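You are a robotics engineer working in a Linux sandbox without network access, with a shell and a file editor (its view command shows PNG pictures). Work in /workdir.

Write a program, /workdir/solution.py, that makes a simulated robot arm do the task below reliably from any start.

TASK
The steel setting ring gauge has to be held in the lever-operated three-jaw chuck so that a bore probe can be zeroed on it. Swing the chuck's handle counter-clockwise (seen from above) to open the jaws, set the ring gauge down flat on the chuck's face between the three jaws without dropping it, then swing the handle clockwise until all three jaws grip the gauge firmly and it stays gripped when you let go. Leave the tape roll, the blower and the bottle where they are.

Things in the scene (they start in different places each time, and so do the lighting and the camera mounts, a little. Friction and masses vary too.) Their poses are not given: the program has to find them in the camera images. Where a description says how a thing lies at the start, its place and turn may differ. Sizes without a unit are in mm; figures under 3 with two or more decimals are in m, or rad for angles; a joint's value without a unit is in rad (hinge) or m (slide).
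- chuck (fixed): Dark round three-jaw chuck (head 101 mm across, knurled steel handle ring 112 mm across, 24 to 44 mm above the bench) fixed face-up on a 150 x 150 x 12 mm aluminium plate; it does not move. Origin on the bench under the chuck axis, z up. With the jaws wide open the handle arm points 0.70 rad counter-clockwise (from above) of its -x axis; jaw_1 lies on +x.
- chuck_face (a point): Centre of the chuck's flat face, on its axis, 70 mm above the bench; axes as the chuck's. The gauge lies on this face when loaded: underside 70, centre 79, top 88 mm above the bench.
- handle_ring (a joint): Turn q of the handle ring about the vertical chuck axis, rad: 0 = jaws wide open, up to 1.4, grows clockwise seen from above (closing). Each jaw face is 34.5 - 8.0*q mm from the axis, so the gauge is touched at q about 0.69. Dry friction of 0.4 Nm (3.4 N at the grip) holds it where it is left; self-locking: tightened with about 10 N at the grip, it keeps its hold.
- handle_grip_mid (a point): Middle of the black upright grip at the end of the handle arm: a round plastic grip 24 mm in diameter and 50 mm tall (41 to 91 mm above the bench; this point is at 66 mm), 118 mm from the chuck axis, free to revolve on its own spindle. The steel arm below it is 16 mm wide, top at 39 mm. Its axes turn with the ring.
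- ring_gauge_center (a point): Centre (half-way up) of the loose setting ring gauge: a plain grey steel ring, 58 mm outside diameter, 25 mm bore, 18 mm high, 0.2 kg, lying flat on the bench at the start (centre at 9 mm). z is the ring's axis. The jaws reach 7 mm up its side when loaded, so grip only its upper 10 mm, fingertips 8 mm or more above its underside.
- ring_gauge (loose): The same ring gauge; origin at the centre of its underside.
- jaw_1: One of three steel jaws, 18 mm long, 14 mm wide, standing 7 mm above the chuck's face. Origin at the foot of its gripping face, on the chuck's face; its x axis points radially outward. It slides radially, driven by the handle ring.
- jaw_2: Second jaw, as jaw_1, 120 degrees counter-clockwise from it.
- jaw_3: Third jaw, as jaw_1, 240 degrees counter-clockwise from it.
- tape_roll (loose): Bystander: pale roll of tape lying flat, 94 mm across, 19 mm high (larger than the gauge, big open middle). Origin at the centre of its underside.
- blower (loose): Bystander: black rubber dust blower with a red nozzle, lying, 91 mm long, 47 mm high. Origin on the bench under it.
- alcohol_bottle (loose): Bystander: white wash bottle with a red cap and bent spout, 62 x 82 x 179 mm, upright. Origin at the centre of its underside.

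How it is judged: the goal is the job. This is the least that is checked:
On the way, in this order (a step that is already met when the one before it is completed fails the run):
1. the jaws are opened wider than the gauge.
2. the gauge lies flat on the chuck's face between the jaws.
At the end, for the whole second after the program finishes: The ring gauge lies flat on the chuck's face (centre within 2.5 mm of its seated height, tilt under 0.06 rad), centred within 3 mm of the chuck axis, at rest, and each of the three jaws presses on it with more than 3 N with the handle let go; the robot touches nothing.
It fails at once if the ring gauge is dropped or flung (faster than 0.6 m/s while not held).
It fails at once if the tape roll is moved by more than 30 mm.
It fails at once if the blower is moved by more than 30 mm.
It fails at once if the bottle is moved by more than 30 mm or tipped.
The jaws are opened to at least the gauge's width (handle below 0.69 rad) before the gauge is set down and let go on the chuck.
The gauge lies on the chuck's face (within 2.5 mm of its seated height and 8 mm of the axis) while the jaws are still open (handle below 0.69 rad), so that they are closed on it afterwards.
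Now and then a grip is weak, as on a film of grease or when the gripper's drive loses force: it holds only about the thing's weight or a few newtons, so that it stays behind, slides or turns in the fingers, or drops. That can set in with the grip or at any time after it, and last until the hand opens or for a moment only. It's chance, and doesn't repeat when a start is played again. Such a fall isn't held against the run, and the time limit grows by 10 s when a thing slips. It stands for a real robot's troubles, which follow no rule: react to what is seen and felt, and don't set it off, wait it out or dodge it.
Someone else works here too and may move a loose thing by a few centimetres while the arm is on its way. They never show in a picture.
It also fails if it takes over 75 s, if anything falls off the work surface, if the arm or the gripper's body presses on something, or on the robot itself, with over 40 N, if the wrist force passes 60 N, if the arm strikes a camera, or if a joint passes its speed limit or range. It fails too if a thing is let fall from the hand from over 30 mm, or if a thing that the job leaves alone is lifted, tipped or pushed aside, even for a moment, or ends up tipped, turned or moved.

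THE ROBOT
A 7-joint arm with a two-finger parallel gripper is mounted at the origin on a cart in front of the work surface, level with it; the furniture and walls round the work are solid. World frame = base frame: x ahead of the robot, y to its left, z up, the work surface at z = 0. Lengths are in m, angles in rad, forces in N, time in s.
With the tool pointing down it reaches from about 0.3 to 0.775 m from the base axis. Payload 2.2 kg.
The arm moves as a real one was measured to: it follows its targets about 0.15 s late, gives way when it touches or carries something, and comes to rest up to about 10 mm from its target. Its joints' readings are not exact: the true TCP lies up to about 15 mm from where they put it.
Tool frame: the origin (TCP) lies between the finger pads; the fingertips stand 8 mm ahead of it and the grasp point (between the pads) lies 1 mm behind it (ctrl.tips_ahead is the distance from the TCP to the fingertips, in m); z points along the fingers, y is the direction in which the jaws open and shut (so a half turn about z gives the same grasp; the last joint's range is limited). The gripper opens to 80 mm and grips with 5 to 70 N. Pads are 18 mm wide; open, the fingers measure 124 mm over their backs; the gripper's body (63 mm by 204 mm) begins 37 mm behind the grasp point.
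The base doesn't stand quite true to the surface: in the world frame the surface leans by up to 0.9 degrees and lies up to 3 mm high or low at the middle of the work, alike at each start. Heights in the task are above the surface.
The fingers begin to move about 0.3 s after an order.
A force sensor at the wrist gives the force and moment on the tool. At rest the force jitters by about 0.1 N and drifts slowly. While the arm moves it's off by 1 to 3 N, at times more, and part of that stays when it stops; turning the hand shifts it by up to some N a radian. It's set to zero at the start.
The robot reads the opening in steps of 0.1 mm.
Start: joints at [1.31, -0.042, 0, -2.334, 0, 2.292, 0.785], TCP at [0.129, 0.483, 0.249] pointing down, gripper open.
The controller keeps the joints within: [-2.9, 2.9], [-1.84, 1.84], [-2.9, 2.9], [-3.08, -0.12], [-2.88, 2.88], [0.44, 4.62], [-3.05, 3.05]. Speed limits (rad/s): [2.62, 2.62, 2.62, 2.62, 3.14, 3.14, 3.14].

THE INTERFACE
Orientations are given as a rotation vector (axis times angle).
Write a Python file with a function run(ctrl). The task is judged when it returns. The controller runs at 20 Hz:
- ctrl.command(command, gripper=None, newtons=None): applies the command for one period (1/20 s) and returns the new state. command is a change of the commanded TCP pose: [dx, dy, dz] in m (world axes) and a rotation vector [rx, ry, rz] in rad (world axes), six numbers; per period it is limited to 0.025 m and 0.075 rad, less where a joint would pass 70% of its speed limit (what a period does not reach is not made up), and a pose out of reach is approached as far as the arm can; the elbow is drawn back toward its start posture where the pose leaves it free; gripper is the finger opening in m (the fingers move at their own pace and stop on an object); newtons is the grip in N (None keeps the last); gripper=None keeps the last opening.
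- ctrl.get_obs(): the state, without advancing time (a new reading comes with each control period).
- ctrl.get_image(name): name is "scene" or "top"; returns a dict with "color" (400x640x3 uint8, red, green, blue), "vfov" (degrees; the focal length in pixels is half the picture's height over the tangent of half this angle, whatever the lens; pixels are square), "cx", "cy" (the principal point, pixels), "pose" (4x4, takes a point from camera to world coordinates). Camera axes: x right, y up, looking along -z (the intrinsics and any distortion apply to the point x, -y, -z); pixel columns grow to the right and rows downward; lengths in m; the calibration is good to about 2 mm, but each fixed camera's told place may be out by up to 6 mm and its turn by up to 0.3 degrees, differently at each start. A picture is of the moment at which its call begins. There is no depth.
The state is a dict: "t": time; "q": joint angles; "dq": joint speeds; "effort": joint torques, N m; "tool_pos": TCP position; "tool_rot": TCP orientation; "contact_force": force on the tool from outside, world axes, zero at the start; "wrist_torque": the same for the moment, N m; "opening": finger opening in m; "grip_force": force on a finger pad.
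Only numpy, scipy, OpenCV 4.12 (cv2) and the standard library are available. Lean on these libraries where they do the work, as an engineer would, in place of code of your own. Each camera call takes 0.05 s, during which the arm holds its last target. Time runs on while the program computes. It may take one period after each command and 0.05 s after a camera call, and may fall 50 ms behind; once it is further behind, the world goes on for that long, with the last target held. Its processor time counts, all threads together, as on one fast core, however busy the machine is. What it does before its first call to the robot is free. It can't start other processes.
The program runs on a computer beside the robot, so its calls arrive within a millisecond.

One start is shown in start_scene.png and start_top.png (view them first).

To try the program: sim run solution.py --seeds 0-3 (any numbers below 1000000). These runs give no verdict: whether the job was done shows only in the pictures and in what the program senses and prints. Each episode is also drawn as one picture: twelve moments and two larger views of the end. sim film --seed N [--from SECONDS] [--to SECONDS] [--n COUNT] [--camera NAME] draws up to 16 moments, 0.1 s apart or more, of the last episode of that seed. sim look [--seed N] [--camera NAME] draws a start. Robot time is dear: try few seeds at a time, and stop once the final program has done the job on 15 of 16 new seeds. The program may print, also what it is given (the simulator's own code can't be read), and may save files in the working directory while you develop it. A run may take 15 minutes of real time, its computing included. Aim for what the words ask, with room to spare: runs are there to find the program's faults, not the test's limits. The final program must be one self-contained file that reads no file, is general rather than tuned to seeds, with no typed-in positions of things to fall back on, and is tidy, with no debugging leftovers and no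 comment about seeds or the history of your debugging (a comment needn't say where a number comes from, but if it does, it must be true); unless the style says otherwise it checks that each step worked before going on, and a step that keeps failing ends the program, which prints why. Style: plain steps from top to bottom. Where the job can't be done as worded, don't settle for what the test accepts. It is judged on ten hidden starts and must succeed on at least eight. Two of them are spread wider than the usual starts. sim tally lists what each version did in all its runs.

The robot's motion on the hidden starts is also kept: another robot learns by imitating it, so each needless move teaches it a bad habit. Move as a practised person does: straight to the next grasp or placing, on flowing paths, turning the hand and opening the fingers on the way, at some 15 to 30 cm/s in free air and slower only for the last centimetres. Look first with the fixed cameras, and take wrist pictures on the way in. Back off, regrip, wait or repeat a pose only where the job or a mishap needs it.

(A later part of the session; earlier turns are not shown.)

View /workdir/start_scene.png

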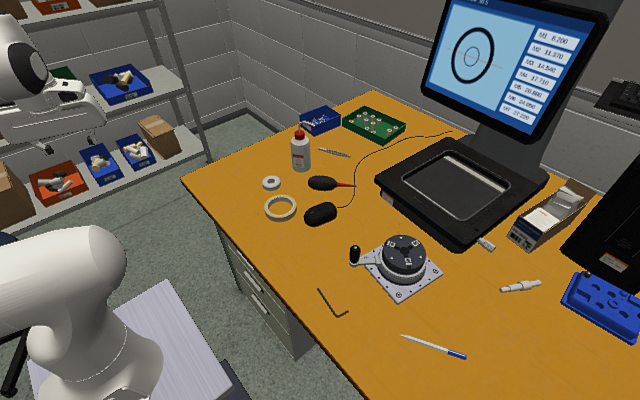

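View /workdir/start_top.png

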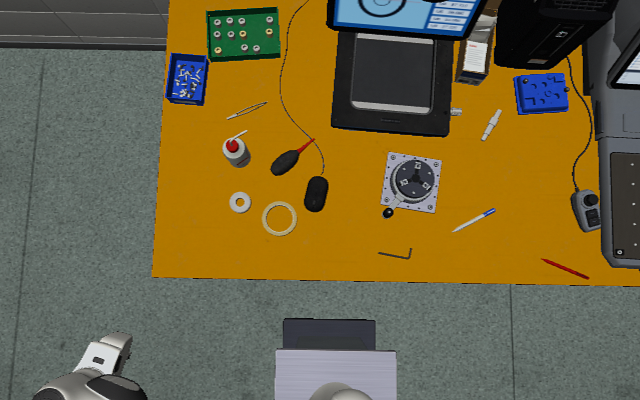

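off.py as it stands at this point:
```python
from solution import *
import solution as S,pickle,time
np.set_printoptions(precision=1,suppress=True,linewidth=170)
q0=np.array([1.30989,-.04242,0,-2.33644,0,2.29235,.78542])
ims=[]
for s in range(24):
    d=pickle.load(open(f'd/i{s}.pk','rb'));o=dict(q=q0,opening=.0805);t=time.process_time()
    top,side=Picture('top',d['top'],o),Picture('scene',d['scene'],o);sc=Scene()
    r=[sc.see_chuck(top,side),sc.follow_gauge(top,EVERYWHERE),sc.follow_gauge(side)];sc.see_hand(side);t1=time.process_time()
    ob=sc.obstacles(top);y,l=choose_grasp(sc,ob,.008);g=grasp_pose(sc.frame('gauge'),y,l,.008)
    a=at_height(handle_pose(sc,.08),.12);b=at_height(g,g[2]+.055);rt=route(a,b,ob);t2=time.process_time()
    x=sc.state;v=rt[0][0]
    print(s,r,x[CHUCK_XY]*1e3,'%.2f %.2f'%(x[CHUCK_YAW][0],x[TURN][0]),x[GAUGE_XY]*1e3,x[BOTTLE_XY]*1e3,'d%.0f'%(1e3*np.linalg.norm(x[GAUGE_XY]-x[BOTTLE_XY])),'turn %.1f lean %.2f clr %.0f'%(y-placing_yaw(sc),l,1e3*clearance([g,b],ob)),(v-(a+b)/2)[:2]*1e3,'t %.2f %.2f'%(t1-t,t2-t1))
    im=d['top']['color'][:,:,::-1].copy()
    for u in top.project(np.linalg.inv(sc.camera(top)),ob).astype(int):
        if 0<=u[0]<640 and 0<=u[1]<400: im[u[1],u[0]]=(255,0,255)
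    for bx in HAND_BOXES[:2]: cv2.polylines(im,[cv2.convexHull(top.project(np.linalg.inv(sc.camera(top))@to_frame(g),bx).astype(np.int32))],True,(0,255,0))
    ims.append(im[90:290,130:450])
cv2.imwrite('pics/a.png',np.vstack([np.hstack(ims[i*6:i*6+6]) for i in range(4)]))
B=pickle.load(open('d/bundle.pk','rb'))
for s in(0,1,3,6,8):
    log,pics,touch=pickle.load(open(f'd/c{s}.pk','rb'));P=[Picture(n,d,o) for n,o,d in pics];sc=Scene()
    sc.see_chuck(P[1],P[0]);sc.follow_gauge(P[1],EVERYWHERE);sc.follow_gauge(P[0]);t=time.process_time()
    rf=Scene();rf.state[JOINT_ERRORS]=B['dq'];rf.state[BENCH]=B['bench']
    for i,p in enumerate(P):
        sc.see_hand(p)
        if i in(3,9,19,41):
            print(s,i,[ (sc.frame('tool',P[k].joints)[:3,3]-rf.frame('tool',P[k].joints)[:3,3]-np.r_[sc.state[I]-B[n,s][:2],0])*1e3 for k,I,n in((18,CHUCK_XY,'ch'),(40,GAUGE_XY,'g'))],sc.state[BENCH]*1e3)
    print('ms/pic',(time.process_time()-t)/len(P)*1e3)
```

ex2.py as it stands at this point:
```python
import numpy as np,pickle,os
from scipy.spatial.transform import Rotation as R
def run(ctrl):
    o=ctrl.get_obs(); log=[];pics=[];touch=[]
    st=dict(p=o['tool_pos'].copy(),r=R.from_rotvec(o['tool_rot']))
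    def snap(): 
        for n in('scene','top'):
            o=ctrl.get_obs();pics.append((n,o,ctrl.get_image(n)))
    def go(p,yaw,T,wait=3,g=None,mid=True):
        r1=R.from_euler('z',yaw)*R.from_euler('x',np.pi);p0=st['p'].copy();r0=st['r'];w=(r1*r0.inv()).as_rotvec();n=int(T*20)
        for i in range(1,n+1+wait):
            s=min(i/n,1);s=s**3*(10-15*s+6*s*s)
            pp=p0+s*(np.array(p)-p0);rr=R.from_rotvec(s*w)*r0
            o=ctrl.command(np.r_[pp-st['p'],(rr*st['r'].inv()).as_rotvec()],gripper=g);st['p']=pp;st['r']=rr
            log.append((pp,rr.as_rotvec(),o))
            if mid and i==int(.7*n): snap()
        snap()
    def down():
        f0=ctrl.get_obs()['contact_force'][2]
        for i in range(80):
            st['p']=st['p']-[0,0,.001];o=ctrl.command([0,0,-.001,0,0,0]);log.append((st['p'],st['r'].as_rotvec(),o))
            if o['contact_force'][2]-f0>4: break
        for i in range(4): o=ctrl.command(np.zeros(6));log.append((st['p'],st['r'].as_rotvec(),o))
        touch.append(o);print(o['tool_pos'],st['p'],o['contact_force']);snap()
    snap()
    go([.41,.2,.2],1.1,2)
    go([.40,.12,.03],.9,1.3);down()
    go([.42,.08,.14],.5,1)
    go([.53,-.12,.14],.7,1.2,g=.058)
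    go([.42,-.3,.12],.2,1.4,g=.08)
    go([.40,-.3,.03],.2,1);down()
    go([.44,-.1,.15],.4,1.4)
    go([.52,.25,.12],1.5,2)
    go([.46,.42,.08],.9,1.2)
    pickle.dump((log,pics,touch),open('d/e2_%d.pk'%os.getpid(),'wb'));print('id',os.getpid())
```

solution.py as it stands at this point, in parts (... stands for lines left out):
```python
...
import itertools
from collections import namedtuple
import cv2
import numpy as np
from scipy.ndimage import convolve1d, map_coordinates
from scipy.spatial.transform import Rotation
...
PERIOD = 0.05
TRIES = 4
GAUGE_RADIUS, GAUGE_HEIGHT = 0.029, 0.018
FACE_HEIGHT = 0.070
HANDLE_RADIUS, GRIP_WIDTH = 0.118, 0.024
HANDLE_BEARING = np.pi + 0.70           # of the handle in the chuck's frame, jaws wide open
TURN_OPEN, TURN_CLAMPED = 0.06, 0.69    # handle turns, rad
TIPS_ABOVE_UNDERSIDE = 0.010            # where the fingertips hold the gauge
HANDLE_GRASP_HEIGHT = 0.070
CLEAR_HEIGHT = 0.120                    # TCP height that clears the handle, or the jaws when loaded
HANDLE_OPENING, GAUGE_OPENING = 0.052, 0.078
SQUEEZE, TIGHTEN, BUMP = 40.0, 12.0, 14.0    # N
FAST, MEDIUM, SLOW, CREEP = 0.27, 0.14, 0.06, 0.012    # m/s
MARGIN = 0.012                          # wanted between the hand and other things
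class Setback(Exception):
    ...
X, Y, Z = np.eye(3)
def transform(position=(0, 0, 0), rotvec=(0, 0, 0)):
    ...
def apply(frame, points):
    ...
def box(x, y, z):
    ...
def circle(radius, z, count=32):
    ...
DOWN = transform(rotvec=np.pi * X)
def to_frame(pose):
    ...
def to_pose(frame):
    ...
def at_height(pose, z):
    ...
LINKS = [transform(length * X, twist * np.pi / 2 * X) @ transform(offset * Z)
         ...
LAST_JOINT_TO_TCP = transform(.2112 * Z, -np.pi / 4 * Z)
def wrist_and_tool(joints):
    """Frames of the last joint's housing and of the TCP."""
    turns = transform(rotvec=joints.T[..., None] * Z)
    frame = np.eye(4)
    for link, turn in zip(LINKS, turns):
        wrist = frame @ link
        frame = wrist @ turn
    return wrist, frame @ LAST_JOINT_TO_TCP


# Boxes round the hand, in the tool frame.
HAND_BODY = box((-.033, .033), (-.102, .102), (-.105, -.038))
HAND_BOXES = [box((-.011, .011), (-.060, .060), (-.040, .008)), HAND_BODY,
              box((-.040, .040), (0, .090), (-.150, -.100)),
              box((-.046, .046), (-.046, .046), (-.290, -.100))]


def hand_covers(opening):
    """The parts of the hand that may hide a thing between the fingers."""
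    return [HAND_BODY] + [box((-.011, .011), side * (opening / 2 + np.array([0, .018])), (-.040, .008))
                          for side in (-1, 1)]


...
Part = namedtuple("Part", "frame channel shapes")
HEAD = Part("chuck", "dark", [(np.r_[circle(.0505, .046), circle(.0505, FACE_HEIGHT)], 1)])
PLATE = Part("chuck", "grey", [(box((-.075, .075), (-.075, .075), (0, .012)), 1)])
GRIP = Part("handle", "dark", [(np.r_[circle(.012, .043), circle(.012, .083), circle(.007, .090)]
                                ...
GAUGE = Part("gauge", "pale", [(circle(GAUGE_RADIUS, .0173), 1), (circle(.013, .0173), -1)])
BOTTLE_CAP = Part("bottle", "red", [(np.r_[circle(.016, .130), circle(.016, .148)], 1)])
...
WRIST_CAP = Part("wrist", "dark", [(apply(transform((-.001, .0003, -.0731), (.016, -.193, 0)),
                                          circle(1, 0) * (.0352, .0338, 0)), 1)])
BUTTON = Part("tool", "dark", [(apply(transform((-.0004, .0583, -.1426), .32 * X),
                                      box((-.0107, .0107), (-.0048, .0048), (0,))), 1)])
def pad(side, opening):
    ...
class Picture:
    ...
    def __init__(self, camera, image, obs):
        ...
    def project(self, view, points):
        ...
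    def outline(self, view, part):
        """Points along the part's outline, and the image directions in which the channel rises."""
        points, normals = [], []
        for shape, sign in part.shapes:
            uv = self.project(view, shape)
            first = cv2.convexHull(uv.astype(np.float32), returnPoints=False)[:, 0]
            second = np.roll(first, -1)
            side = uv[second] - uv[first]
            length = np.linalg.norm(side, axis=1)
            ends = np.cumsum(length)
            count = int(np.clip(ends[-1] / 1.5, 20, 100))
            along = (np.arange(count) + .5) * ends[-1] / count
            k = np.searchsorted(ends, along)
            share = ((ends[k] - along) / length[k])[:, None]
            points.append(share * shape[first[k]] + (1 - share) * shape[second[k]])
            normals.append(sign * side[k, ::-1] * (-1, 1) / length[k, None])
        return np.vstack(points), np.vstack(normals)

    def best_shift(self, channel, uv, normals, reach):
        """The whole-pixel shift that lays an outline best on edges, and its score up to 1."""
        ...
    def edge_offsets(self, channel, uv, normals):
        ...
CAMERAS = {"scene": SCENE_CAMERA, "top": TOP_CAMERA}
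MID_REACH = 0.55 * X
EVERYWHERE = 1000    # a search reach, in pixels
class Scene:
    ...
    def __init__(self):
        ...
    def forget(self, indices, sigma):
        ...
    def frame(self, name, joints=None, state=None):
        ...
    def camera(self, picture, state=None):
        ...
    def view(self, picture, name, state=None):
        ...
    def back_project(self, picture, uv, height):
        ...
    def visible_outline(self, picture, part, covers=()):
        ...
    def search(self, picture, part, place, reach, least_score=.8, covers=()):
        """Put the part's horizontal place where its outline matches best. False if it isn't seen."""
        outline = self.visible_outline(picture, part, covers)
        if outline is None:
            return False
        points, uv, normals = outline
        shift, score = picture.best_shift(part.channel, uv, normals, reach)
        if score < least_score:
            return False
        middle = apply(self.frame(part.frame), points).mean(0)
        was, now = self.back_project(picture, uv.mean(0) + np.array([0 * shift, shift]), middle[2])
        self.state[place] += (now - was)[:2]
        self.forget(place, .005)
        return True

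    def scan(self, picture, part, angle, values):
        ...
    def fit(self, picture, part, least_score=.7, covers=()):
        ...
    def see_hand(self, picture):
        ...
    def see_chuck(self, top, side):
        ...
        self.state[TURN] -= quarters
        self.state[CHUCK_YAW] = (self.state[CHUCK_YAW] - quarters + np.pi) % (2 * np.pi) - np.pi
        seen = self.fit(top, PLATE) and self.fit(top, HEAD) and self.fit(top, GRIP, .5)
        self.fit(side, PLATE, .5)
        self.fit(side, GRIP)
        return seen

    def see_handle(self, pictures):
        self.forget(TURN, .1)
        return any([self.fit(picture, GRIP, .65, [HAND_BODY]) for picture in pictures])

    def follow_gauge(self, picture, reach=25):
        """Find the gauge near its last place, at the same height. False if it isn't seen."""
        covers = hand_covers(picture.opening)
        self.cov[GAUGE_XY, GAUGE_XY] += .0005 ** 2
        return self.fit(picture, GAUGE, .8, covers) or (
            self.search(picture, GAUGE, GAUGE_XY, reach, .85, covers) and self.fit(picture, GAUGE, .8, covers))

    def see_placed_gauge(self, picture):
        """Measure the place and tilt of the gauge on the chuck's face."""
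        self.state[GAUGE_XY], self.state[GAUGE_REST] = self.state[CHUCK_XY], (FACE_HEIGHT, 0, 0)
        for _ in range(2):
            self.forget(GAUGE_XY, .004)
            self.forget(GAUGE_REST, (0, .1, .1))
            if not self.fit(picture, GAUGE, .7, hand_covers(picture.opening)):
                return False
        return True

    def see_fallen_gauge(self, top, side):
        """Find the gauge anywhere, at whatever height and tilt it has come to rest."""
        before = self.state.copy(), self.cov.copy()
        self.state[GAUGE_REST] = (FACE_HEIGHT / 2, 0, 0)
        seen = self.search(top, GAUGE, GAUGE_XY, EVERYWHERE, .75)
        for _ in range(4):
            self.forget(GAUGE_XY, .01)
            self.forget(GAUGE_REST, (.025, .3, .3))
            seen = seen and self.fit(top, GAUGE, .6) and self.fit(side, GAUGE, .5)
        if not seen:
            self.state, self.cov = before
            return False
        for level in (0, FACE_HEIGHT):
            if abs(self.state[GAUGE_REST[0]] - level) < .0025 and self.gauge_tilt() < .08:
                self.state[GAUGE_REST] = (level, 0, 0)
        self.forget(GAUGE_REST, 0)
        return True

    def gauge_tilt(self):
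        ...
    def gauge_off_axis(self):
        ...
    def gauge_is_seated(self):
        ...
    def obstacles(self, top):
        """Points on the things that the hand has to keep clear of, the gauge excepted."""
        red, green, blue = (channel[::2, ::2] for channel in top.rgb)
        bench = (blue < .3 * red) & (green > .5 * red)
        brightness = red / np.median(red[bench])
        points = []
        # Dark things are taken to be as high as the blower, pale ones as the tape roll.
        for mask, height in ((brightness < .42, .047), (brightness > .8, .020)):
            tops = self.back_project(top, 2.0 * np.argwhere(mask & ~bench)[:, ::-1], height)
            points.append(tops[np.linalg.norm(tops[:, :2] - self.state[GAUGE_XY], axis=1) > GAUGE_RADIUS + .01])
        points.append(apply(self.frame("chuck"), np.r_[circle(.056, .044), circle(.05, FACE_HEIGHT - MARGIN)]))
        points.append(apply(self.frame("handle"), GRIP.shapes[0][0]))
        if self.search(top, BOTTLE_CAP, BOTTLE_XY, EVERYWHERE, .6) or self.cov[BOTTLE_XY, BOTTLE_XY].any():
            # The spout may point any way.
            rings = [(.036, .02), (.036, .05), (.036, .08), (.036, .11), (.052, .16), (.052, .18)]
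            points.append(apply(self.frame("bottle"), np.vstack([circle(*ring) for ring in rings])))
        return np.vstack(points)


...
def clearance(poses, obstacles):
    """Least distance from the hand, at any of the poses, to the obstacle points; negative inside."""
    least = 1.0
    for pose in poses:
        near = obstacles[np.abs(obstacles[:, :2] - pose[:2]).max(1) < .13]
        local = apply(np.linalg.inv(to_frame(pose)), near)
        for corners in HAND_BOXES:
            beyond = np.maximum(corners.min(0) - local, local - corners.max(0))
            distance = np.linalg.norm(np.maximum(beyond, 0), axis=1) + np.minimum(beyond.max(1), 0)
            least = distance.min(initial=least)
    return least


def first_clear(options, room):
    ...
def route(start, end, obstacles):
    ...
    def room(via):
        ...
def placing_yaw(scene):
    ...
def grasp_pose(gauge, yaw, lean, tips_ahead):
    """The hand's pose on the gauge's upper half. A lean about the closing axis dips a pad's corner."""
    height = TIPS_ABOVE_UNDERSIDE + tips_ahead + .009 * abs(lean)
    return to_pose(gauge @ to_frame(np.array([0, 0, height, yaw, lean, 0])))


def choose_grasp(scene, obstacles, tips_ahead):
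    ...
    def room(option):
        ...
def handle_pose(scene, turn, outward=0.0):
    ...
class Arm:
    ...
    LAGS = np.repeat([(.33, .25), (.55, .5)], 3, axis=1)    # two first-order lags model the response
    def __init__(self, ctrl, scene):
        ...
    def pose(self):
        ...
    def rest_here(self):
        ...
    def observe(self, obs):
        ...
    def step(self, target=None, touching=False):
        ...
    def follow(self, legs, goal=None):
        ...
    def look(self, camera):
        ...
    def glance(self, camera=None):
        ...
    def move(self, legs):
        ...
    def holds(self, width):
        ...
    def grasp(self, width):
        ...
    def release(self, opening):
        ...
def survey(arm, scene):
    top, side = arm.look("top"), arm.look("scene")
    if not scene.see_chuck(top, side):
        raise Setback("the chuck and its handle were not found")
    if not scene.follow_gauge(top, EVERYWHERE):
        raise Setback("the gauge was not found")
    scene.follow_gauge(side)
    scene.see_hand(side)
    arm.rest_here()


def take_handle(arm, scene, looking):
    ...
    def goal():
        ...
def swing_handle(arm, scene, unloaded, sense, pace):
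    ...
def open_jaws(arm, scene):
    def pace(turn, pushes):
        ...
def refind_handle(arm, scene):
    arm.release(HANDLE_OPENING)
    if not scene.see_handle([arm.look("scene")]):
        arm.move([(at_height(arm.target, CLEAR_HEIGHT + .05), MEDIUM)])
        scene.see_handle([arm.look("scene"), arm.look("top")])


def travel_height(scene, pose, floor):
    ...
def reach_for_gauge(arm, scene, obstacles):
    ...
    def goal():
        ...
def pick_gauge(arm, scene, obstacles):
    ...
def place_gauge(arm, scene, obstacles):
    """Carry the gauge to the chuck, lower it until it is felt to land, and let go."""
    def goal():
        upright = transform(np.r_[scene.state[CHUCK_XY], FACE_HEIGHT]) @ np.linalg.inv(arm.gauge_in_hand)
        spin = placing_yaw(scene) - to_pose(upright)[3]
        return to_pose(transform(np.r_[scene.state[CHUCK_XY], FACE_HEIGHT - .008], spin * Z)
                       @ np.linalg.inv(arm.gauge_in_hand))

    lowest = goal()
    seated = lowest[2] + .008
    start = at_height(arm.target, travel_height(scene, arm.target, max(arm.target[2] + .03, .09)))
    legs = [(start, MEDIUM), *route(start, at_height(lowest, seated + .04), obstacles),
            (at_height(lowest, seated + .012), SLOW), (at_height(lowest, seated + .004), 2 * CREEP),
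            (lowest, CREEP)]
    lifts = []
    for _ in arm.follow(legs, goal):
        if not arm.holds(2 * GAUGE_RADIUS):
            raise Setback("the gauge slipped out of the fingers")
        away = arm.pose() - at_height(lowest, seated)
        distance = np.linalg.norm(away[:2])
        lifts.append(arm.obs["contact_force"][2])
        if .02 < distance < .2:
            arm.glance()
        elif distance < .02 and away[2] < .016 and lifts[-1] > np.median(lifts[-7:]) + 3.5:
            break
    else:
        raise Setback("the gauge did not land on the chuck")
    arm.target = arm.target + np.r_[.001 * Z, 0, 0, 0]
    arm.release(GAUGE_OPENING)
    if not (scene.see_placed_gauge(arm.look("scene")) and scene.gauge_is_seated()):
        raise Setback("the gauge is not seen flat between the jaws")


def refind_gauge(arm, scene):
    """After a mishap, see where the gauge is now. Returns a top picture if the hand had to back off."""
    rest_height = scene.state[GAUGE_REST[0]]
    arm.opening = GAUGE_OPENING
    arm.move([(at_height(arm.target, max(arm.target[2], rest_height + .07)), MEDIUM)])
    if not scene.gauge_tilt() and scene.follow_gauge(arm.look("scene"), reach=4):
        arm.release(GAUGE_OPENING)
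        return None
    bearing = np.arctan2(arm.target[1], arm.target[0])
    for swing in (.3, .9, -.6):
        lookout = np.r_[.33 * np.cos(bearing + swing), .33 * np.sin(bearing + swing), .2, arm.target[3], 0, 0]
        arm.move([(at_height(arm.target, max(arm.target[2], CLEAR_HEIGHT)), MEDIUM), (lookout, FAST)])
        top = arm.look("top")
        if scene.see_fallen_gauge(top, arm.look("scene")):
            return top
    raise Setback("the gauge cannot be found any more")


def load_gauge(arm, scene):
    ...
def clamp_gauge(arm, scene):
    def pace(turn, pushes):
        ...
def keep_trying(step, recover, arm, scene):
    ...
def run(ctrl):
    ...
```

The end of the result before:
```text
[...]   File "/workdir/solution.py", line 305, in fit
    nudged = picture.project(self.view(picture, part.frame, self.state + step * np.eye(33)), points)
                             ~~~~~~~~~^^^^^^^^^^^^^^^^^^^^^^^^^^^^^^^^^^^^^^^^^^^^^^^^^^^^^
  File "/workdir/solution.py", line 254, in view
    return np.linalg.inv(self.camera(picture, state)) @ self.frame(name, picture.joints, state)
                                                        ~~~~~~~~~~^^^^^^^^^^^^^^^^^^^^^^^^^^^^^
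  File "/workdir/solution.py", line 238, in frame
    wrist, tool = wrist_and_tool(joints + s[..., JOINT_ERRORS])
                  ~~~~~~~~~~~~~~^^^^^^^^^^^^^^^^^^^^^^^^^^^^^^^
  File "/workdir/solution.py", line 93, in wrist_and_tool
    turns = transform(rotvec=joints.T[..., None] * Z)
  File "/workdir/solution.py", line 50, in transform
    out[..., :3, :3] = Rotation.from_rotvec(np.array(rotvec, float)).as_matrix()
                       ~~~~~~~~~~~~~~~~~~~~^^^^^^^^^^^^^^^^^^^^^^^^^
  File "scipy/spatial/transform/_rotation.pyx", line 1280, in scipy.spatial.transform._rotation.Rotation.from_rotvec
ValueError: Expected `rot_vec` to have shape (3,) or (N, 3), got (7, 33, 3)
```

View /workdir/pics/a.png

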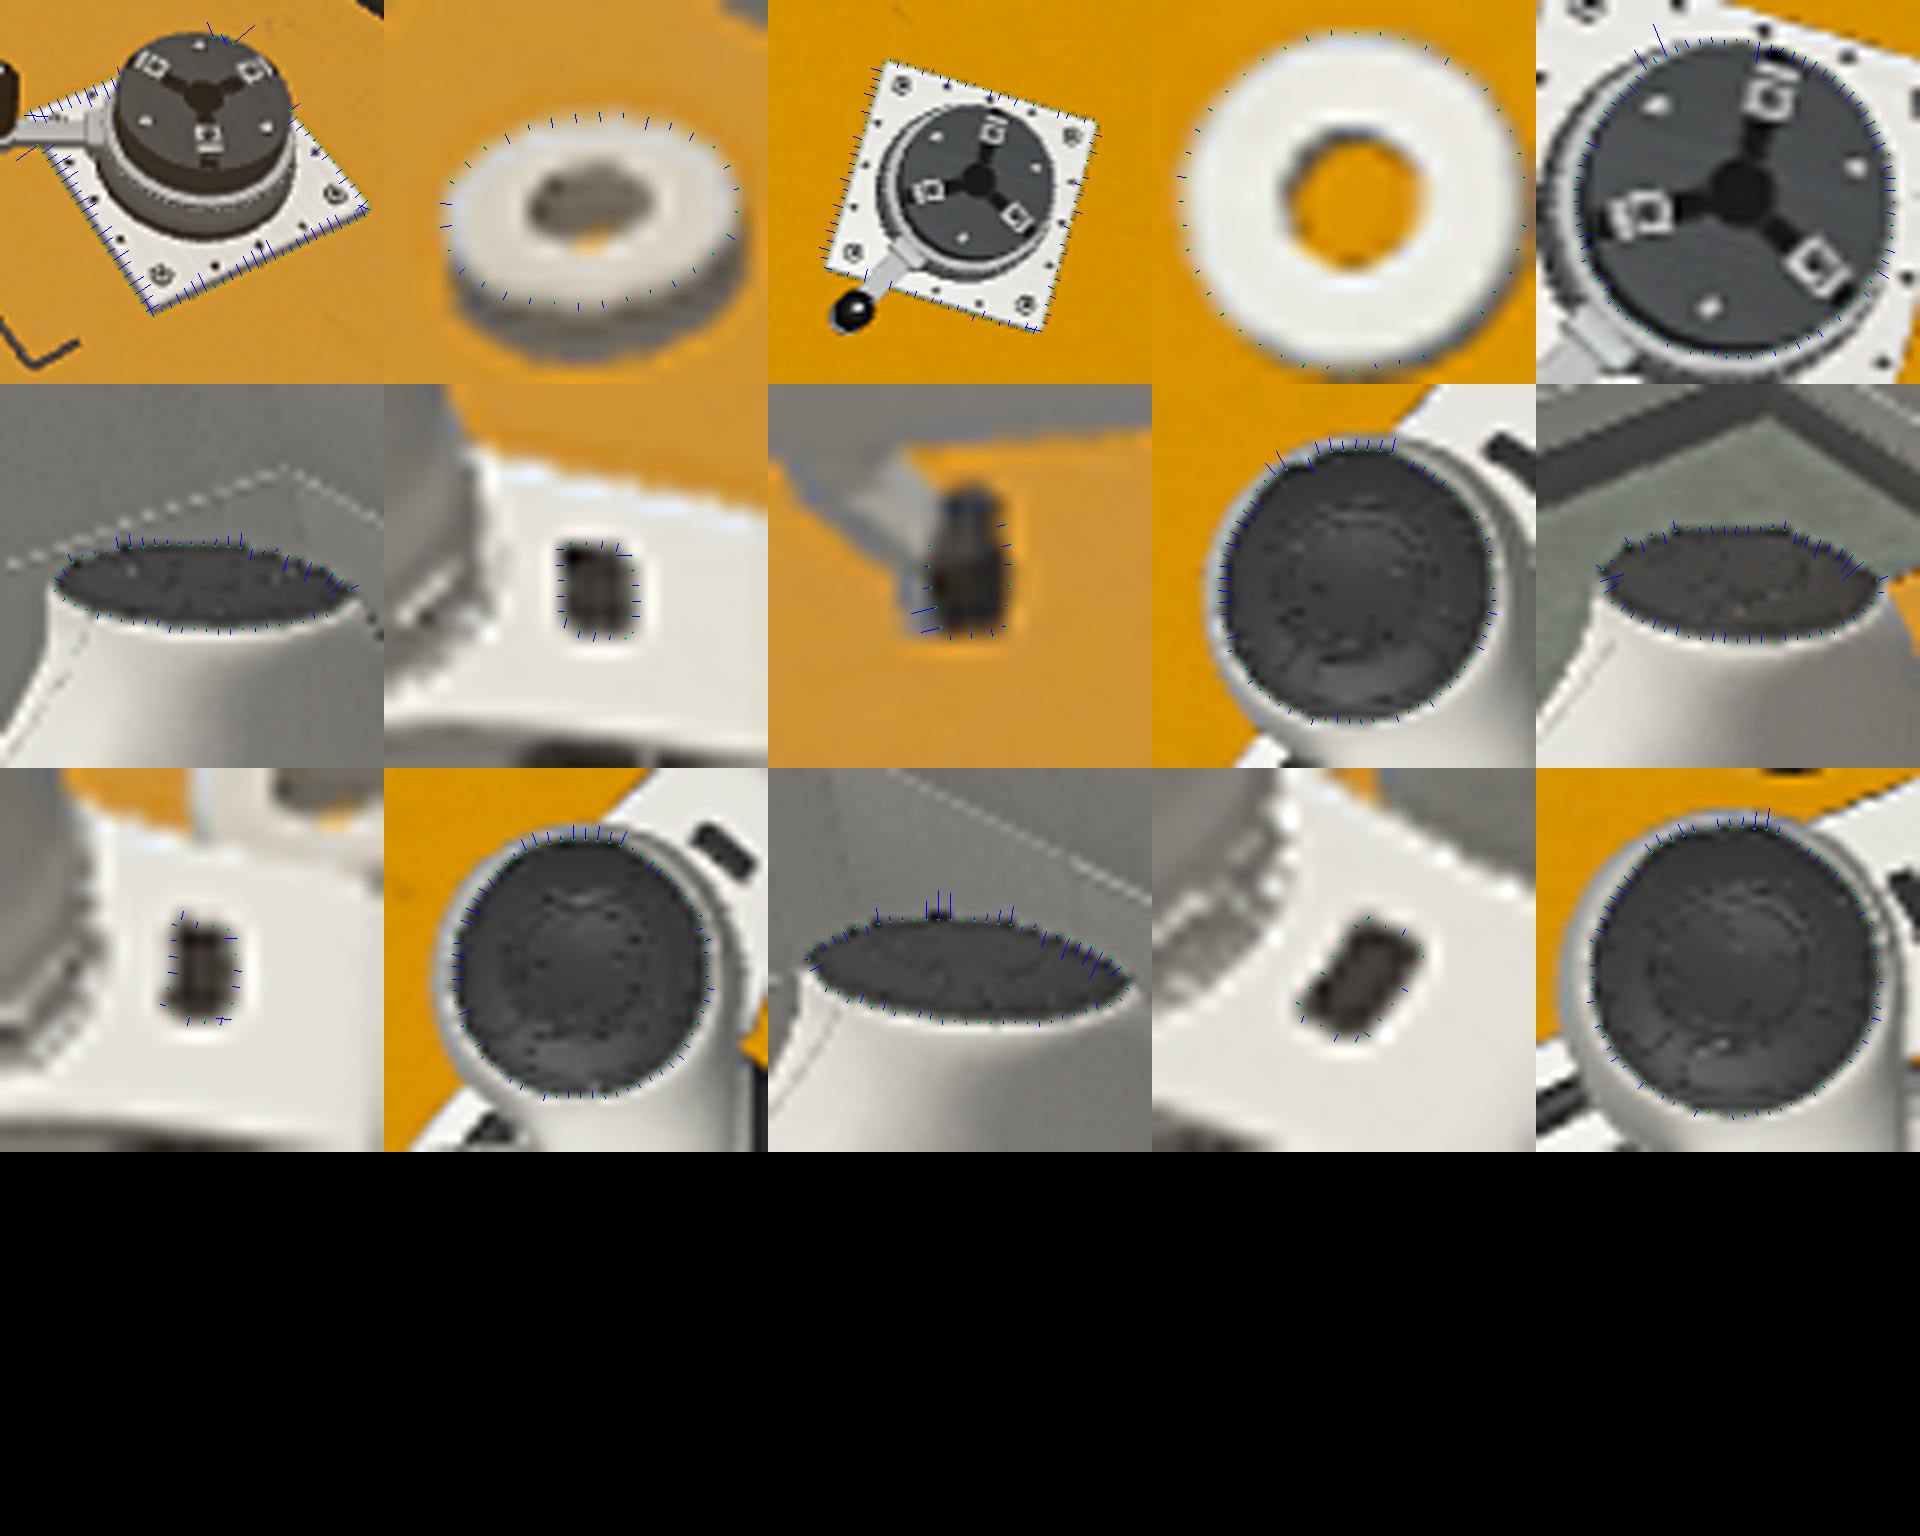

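```bash
cd /workdir; python3 - <<'E'
s=open('solution.py').read()
s=s.replace("""    turns = transform(rotvec=joints.T[..., None] * Z)
    frame = np.eye(4)
    for link, turn in zip(LINKS, turns):
        wrist = frame @ link
        frame = wrist @ turn
""","""    frame = np.eye(4)
    for link, angle in zip(LINKS, joints.T):
        wrist = frame @ link
        frame = wrist @ transform(rotvec=angle[..., None] * Z)
""").replace("self.forget(place, .005)","self.forget(place, .015)")
open('solution.py','w').write(s)
E
OMP_NUM_THREADS=1 python3 off.py
```

View /workdir/pics/a.png

```text
0 [True, True, True] [ 559.5 -166.2] -0.29 1.18 [571.8 242. ] [674. 290.] d113 turn -0.2 lean -0.24 clr 13 [ 77.1 -21.4] t 0.13 0.23
1 [True, True, True] [ 588.4 -197. ] 0.27 0.98 [464.1 340.8] [676. 291.] d218 turn -0.0 lean 0.00 clr 46 [ 0. -0.] t 0.12 0.04
2 [True, True, True] [ 561.2 -151.7] -0.25 1.09 [506.1 438.1] [687.  305.5] d224 turn -0.0 lean 0.12 clr 17 [39.9 -3.5] t 0.12 0.11
3 [True, True, True] [ 623.7 -196. ] 0.05 0.89 [484.8 257.2] [675.5 295.3] d195 turn -0.0 lean 0.00 clr 48 [0. 0.] t 0.12 0.04
4 [True, True, True] [ 554.6 -131.3] -0.26 1.09 [483.4 315. ] [664.3 289.9] d183 turn -0.0 lean 0.00 clr 34 [-79.7   6.4] t 0.12 0.12
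5 [True, True, True] [ 617.3 -123.1] -0.13 0.88 [421.2 283.1] [693.5 282.2] d272 turn -0.4 lean 0.00 clr 12 [-78.5 -15.6] t 0.12 0.13
6 [True, True, True] [538.  -85.9] -0.07 1.25 [448. 387.] [637.2 342.1] d194 turn -0.0 lean 0.00 clr 46 [80.  -1.6] t 0.12 0.15
7 [True, True, True] [613.9 -96.3] -0.17 0.97 [496.1 374. ] [657.  360.2] d162 turn -0.0 lean 0.00 clr 14 [40.   0.9] t 0.12 0.10
8 [True, True, True] [ 557.5 -102.2] 0.17 1.20 [464.7 162. ] [662.  333.6] d262 turn 0.2 lean 0.00 clr 27 [80.   2.3] t 0.12 0.16
9 [True, True, True] [614.5 -87.9] 0.16 1.14 [542.1 397.5] [617.1 308.2] d117 turn 0.8 lean 0.00 clr 15 [-117.2  144.5] t 0.13 0.25
10 [True, True, True] [ 597.9 -129.7] -0.21 1.06 [413.1 227.9] [626.7 365.6] d254 turn -0.0 lean 0.00 clr 17 [-39.3  -7.4] t 0.13 0.06
11 [True, True, True] [561.3 -93.1] -0.28 0.91 [468.  247.9] [635.6 357. ] d200 turn 0.2 lean 0.00 clr 20 [-79.9   3.8] t 0.13 0.13
12 [True, True, True] [ 606.2 -112.7] -0.20 0.99 [619.3 341.2] [698.7 306.5] d87 turn -1.2 lean -0.24 clr 14 [0. 0.] t 0.12 0.20
13 [True, True, True] [555.3 -89.2] -0.15 0.88 [564.2 311.4] [689.2 310.7] d125 turn -0.4 lean 0.00 clr 14 [0. 0.] t 0.12 0.04
14 [True, True, True] [ 574.3 -156.2] 0.22 1.11 [463.4 459.2] [706.9 333.2] d274 turn -0.0 lean 0.00 clr 34 [0. 0.] t 0.12 0.04
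15 [True, True, True] [ 547.7 -140.8] -0.27 1.08 [485.9 140.9] [691.2 312.1] d267 turn 0.8 lean 0.00 clr 12 [-118.6   18.1] t 0.12 0.20
16 [True, True, True] [ 619.6 -247.2] -0.09 1.10 [588.7 349.9] [698.4 345.9] d110 turn -0.6 lean -0.12 clr 16 [0. 0.] t 0.12 0.10
17 [True, True, True] [ 628.7 -261.3] -0.08 0.94 [428.9 304. ] [607.7 297.2] d179 turn -0.4 lean 0.00 clr 16 [39.5  6.2] t 0.12 0.09
18 [True, True, True] [ 604.7 -143. ] -0.25 1.24 [435.3 387.5] [655.7 359.3] d222 turn -0.0 lean 0.00 clr 25 [0. 0.] t 0.12 0.04
19 [True, True, True] [ 594.1 -203.3] -0.26 0.98 [568.5 414.2] [668.7 350.9] d119 turn -1.0 lean 0.00 clr 13 [-79.3  10.2] t 0.12 0.14
20 [True, True, True] [611.6 -99.6] 0.01 1.02 [405.4 353.8] [675.  274.7] d281 turn 0.2 lean 0.00 clr 16 [39.1  8.3] t 0.12 0.10
21 [True, True, True] [ 616.1 -113.2] -0.24 1.11 [568.8 175.2] [651.9 292.3] d144 turn -0.0 lean 0.00 clr 15 [-117.9   22.2] t 0.12 0.20
22 [True, True, True] [ 600.7 -147.7] 0.09 1.04 [582.8 393.3] [676.5 339.4] d108 turn 1.2 lean 0.12 clr 18 [-101.4  168.3] t 0.12 0.28
23 [True, True, True] [ 542.5 -208.6] -0.24 1.11 [574.1 319.4] [689.8 352.6] d120 turn -0.2 lean 0.00 clr 15 [0. 0.] t 0.12 0.04
0 3 [array([-0.2, -0.1,  0.6]), array([0.1, 0.1, 0.5])] [  0.5 -10.5   6.3]
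0 9 [array([-0.4,  0. , -0.8]), array([0.7, 0.2, 0.9])] [  0.8 -12.2   8.7]
0 19 [array([ 1. ,  0.7, -1.1]), array([0.6, 1.1, 1.2])] [  1.3 -12.4   8.1]
0 41 [array([ 0.3,  0.1, -0.6]), array([0.1, 0.2, 0.7])] [  0.8 -11.8   7.5]
ms/pic 6.3613826190476175
1 3 [array([ 0. , -1.4, -0.1]), array([-0.1, -1.4, -0.9])] [-0.2 -8.5  4.1]
1 9 [array([ 0.3, -0.2, -0.6]), array([-0.1, -0.4,  0.2])] [ 1.1 -9.8  4.7]
1 19 [array([ 0.6,  0.2, -0.9]), array([-0.2, -0.1,  1. ])] [  1.  -11.5   5.6]
1 41 [array([ 0. , -0.4, -0.4]), array([-0.3, -1.2,  1.1])] [  0.6 -12.    5.8]
ms/pic 3.5608750000000087
3 3 [array([ 0.1,  0.8, -1.8]), array([-1.7, -0.9,  0.2])] [ -0.7 -14.1   7.2]
3 9 [array([ 0.3,  0.5, -1.5]), array([-0.4, -0. ,  1.4])] [ -0.2 -14.   10.1]
3 19 [array([ 0.4,  0.3, -1.5]), array([-0.2,  0.2,  1.3])] [  0.3 -13.9  10.4]
3 41 [array([-0.2, -0.7, -0.8]), array([-0.6, -1. ,  0.9])] [ -0.1 -13.3   9.7]
ms/pic 3.693469738095235
6 3 [array([ 0.7, -0.1,  0.1]), array([-0.6, -0.8,  0.3])] [ 0.3 -9.4  3.6]
6 9 [array([ 0.7,  0. , -0.7]), array([ 0.1, -0.1,  0.6])] [  1.  -10.5   5.7]
6 19 [array([ 0.8,  0. , -0.8]), array([ 0.2, -0.1,  1.1])] [  1.1 -11.5   6.1]
6 41 [array([ 0.3, -0.4, -0.7]), array([-0.2, -0.9,  0.4])] [  0.5 -11.3   5.8]
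ms/pic 3.9699946666666666
8 3 [array([-1. ,  2.1, -0.2]), array([-1.2,  0.8,  1.5])] [ -1.  -12.8   4.4]
8 9 [array([-1.2, -0.1,  1.4]), array([-0.2, -0.4,  2.4])] [ -1.  -10.8   6.4]
8 19 [array([-0. ,  0.3,  0. ]), array([0. , 0.1, 2.7])] [ -0.1 -13.1   7.1]
8 41 [array([-0.2, -0.6,  0.1]), array([-0. , -0.7,  1.9])] [ -0.2 -12.8   6.6]
ms/pic 3.9842078095238196
```

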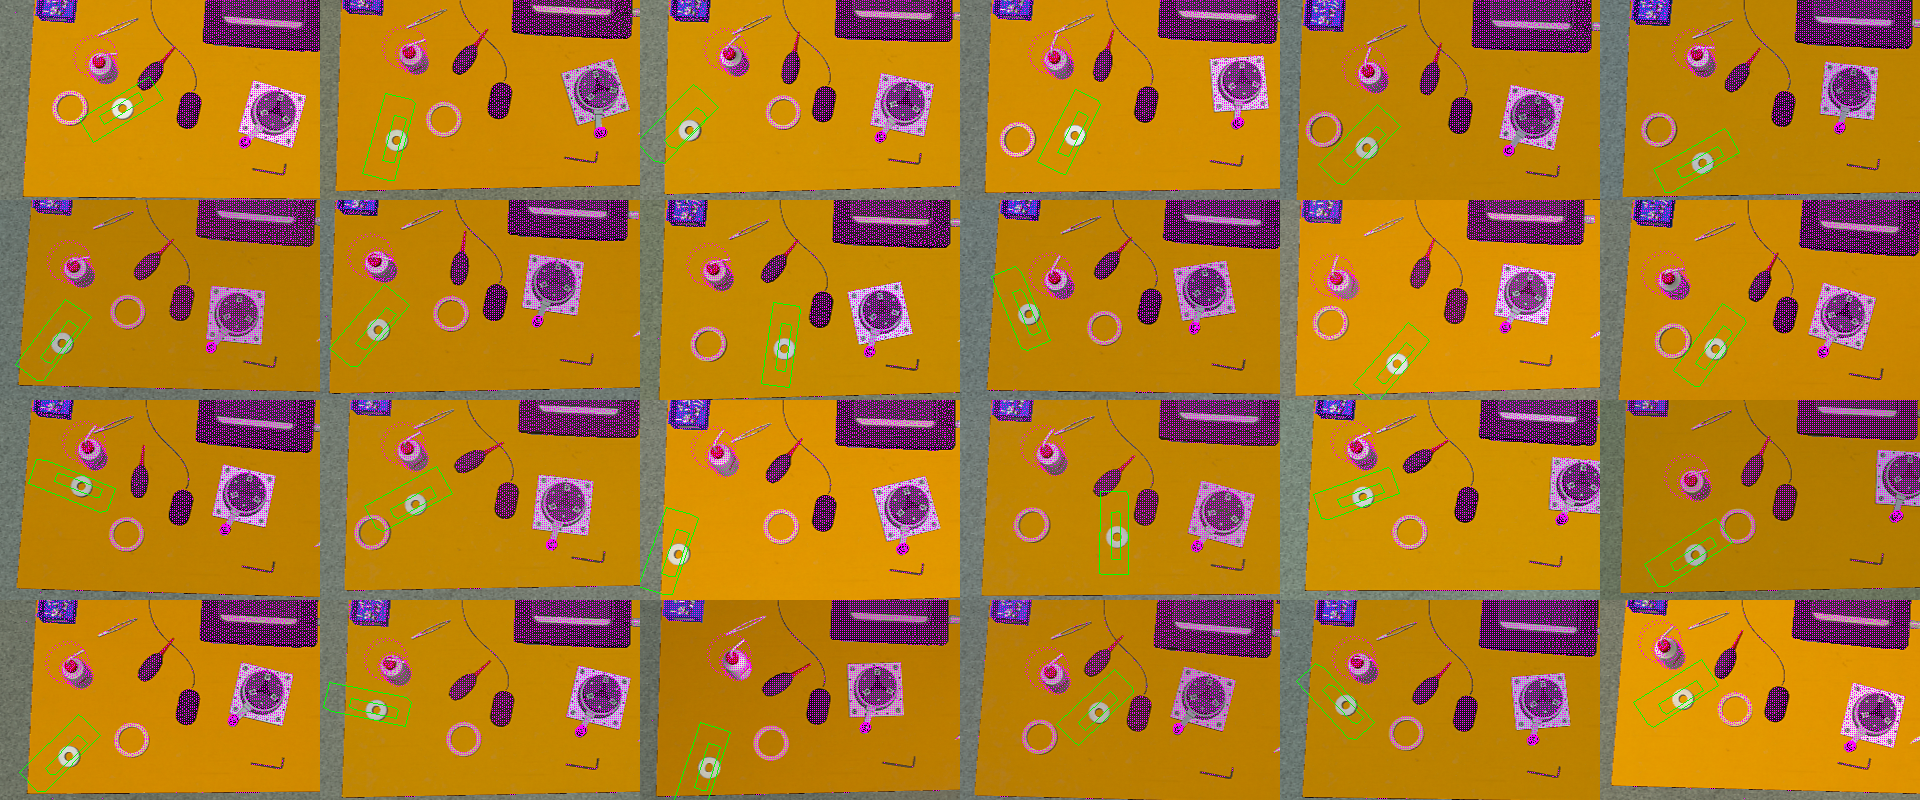

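```bash
cd /workdir; python3 - <<'E'
s=open('solution.py').read()
a=s.index("# Boxes round the hand");b=s.index("def hand_covers")
s=s[:a]+'''# The hand in the tool frame, as boxes grown by a radius: fingers, body, the ledge over it, wrist.
HAND_BODY = box((-.033, .033), (-.102, .102), (-.105, -.038))
HAND_SOLIDS = [(box((-.011, .011), (-.060, .060), (-.040, .008)), 0), (HAND_BODY, 0),
               (box((-.038, .038), (0, .088), (-.150, -.100)), 0), (box((0,), (0,), (-.290, -.140)), .048)]


'''+s[b:]
s=s.replace("for corners in HAND_BOXES:","for corners, radius in HAND_SOLIDS:").replace("least = distance.min(initial=least)","least = (distance - radius).min(initial=least)")
s=s.replace("""        red, green, blue = (channel[::2, ::2] for channel in top.rgb)
""","""        red, green, blue = top.rgb
""").replace("""        for mask, height in ((brightness < .42, .047), (brightness > .8, .020)):
            tops = self.back_project(top, 2.0 * np.argwhere(mask & ~bench)[:, ::-1], height)
""","""        dark = cv2.morphologyEx(np.uint8((brightness < .42) & ~bench), cv2.MORPH_OPEN, np.ones((4, 4)))
        for mask, height in ((dark, .047), ((brightness > .8) & ~bench, .020)):
            tops = self.back_project(top, 2.0 * np.argwhere(mask[::2, ::2])[:, ::-1], height)
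""").replace("""        return np.vstack(points)


""","""        points = np.vstack(points)
        return points[np.linalg.norm(points[:, :2], axis=1) < .8]


""").replace(".009 * abs(lean)",".005 * abs(lean)")
open('solution.py','w').write(s)
s=open('off.py').read().replace("for bx in HAND_BOXES[:2]","for bx,_ in HAND_SOLIDS[:2]").replace("    ob=sc.obstacles(top)","    q=sc.state[TURN][0];sc.state[TURN]=.08;ob=sc.obstacles(top)")
s=s.replace("    im=d['top']","    b0=sc.state[BOTTLE_XY].copy();sc.search(side,BOTTLE_CAP,BOTTLE_XY,10,.5);print('   cap',(sc.state[BOTTLE_XY]-b0)*1e3)\n    im=d['top']")
open('off.py','w').write(s[:s.index("B=pickle")])
s=open('ex2.py').read();a=s.index("    go([.41,.2,.2]");b=s.index("    pickle.dump")
s=s[:a]+"""    go([.41,.45,.08],.9,2)
    for p,y in(([.41,.45],.9),([.58,.43],.3),([.42,.12],.9)):
        go(p+[.07],y,1.5,mid=False);go(p+[.022],y,.8,mid=False);down();go(p+[.07],y,.6,mid=False)
"""+s[b:]
open('ex3.py','w').write(s.replace('e2_%d.pk\'%os.getpid()','t1.pk\''))
E
OMP_NUM_THREADS=1 python3 off.py | paste - - | cut -c1-200; sim run ex3.py --seeds 1
cat > tail.py <<'E'


import pickle as _p, os as _os, time as _time, traceback as _tb
_run=run
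def run(ctrl):
    log=[];pics=[];ev=[]
    st=Arm.step;lk=Arm.look
    def step(self,target=None,touching=False):
        st(self,target,touching);log.append((self.obs,self.target.copy(),self.pose(),self.bias.copy(),self.scene.state.copy(),touching))
    def look(self,c):
        p=lk(self,c);pics.append((c,self.obs['t'],dict(q=p.joints,opening=p.opening),p._image,self.scene.state.copy(),self.scene.cov.copy()));return p
    pi=Picture.__init__
    def init(self,c,im,o): pi(self,c,im,o);self._image=im
    Picture.__init__=init;Arm.step=step;Arm.look=look
    def wrap(C,n):
        f=getattr(C,n)
        def g(self,*a,**k):
            r=f(self,*a,**k);ev.append((n,len(log),r,(self if C is Scene else self.scene).state.copy()));return r
        setattr(C,n,g)
    for n in('grasp','release'): wrap(Arm,n)
    for n in('follow_gauge','see_placed_gauge','see_fallen_gauge','see_handle'): wrap(Scene,n)
    try: _run(ctrl)
    except Exception: print(_tb.format_exc())
    _p.dump((log,pics,ev),open('d/r_%d.pk'%_os.getpid(),'wb'));print('id',_os.getpid())
E
cat > go.sh <<'E'
cat solution.py ${2:-/dev/null} tail.py > dbg.py; sim run dbg.py --seeds $1 | tee run.log | grep -v -e '^    id' -e 'printed:'
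python3 - <<'F'
import re,os
for s,k in re.findall(r'seed (\d+):.*?id (\d+)',open('run.log').read(),re.S): os.rename(f'd/r_{k}.pk',f'd/run{s}.pk')
F
E
sh go.sh 1
```

```text
0 [True, True, True] [ 559.5 -166.2] -0.29 0.08 [571.8 242. ] [674. 290.] d113 turn -0.8 lean 0.00 clr 13 [0. 0.] t 0.14 0.04	   cap [-11.1 -13.6]
1 [True, True, True] [ 588.4 -197. ] 0.27 0.08 [464.1 340.8] [676. 291.] d218 turn -0.0 lean 0.00 clr 46 [ 0. -0.] t 0.13 0.03	   cap [-10.7 -13.2]
2 [True, True, True] [ 561.2 -151.7] -0.25 0.08 [506.1 438.1] [687.  305.5] d224 turn -0.0 lean 0.00 clr 37 [0. 0.] t 0.12 0.03	   cap [-11.2 -14.1]
3 [True, True, True] [ 623.7 -196. ] 0.05 0.08 [484.8 257.2] [675.5 295.3] d195 turn -0.0 lean 0.00 clr 67 [0. 0.] t 0.13 0.03	   cap [-7.1 -9.3]
4 [True, True, True] [ 554.6 -131.3] -0.26 0.08 [483.4 315. ] [664.3 289.9] d183 turn -0.0 lean 0.00 clr 37 [0. 0.] t 0.12 0.03	   cap [-10.3 -12.7]
5 [True, True, True] [ 617.3 -123.1] -0.13 0.08 [421.2 283.1] [693.5 282.2] d272 turn -0.0 lean 0.00 clr 83 [0. 0.] t 0.12 0.03	   cap [-7.6 -8.8]
6 [True, True, True] [538.  -85.9] -0.07 0.08 [448. 387.] [637.2 342.1] d194 turn -0.0 lean 0.00 clr 59 [0. 0.] t 0.12 0.03	   cap [-10.2 -13.5]
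7 [True, True, True] [613.9 -96.3] -0.17 0.08 [496.1 374. ] [657.  360.2] d162 turn -0.0 lean 0.00 clr 14 [0. 0.] t 0.12 0.03	   cap [-11.7 -15. ]
8 [True, True, True] [ 557.5 -102.2] 0.17 0.08 [464.7 162. ] [662.  333.6] d262 turn -0.0 lean 0.00 clr 15 [0. 0.] t 0.12 0.03	   cap [ -5.2 -11.6]
9 [True, True, True] [614.5 -87.9] 0.16 0.08 [542.1 397.5] [617.1 308.2] d117 turn 0.6 lean 0.00 clr 15 [-117.2  144.5] t 0.12 0.12	   cap [ -7.9 -14.9]
10 [True, True, True] [ 597.9 -129.7] -0.21 0.08 [413.1 227.9] [626.7 365.6] d254 turn -0.0 lean 0.00 clr 1000 [ 0. -0.] t 0.12 0.03	   cap [-7.2 -9.8]
11 [True, True, True] [561.3 -93.1] -0.28 0.08 [468.  247.9] [635.6 357. ] d200 turn -0.0 lean 0.00 clr 39 [0. 0.] t 0.12 0.03	   cap [-13.  -12.4]
12 [True, True, True] [ 606.2 -112.7] -0.20 0.08 [619.3 341.2] [698.7 306.5] d87 turn -0.8 lean -0.24 clr 12 [0. 0.] t 0.12 0.09	   cap [-10.8 -13.7]
13 [True, True, True] [555.3 -89.2] -0.15 0.08 [564.2 311.4] [689.2 310.7] d125 turn -0.4 lean 0.00 clr 20 [0. 0.] t 0.13 0.03	   cap [-7.3 -9.2]
14 [True, True, True] [ 574.3 -156.2] 0.22 0.08 [463.4 459.2] [706.9 333.2] d274 turn -0.0 lean 0.00 clr 34 [0. 0.] t 0.12 0.03	   cap [ -5.6 -11.9]
15 [True, True, True] [ 547.7 -140.8] -0.27 0.08 [485.9 140.9] [691.2 312.1] d267 turn -1.0 lean 0.00 clr 13 [0. 0.] t 0.12 0.04	   cap [-7.9 -9.5]
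16 [True, True, True] [ 619.6 -247.2] -0.09 0.08 [588.7 349.9] [698.4 345.9] d110 turn -0.4 lean -0.12 clr 14 [0. 0.] t 0.12 0.05	   cap [-11.7 -15.3]
17 [True, True, True] [ 628.7 -261.3] -0.08 0.08 [428.9 304. ] [607.7 297.2] d179 turn -0.0 lean 0.00 clr 29 [0. 0.] t 0.12 0.03	   cap [ -9.9 -13.3]
18 [True, True, True] [ 604.7 -143. ] -0.25 0.08 [435.3 387.5] [655.7 359.3] d222 turn -0.0 lean 0.00 clr 46 [0. 0.] t 0.12 0.03	   cap [-7.3 -9.7]
19 [True, True, True] [ 594.1 -203.3] -0.26 0.08 [568.5 414.2] [668.7 350.9] d119 turn -1.0 lean 0.00 clr 19 [ 0. -0.] t 0.12 0.04	   cap [ -7.4 -10.2]
20 [True, True, True] [611.6 -99.6] 0.01 0.08 [405.4 353.8] [675.  274.7] d281 turn -0.0 lean 0.00 clr 56 [ 0. -0.] t 0.12 0.03	   cap [ -5.5 -11.1]
21 [True, True, True] [ 616.1 -113.2] -0.24 0.08 [568.8 175.2] [651.9 292.3] d144 turn -0.0 lean 0.00 clr 18 [0. 0.] t 0.12 0.03	   cap [-6.9 -8.9]
22 [True, True, True] [ 600.7 -147.7] 0.09 0.08 [582.8 393.3] [676.5 339.4] d108 turn 1.0 lean 0.12 clr 18 [-101.4  168.3] t 0.12 0.15	   cap [-7.8 -9.6]
23 [True, True, True] [ 542.5 -208.6] -0.24 0.08 [574.1 319.4] [689.8 352.6] d120 turn -0.0 lean 0.00 clr 13 [0. 0.] t 0.12 0.03	   cap [ -7.8 -10.4]
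seed 1: ran (17.8 s)
  peaks (forces smoothed over 0.04 s; joint_speed as a share of its limit): {'wrist_N': 13.58, 'joint_speed': 0.58}
  printed:
    [0.40546188 0.44524125 0.01409192] [0.41  0.45  0.007] [-1.45033906 -0.80283864  4.19284405]
    [0.57339866 0.42595882 0.01520367] [0.58  0.43  0.007] [-1.83904563 -0.73061711  5.29728208]
    [0.41427595 0.12103404 0.01481745] [0.42  0.12  0.008] [-6.43069347 -1.16916744 11.96877739]
    id 1525
seed 1 drawn, picture: /workdir/pics/film_33_1.png
1 run
seed 1: ran (27.23 s, 0.08 s of it while the program computed)
  peaks (forces smoothed over 0.04 s; joint_speed as a share of its limit): {'wrist_N': 11.39, 'joint_speed': 0.34}
    15.7 s: the gauge did not land on the chuck
    18.3 s: the gauge did not land on the chuck
    20.8 s: the gauge did not land on the chuck
    23.4 s: the gauge did not land on the chuck
    25.9 s: the gauge did not land on the chuck
    Stopped: loading the gauge keeps failing
seed 1 drawn, picture: /workdir/pics/film_34_1.png
1 run
```

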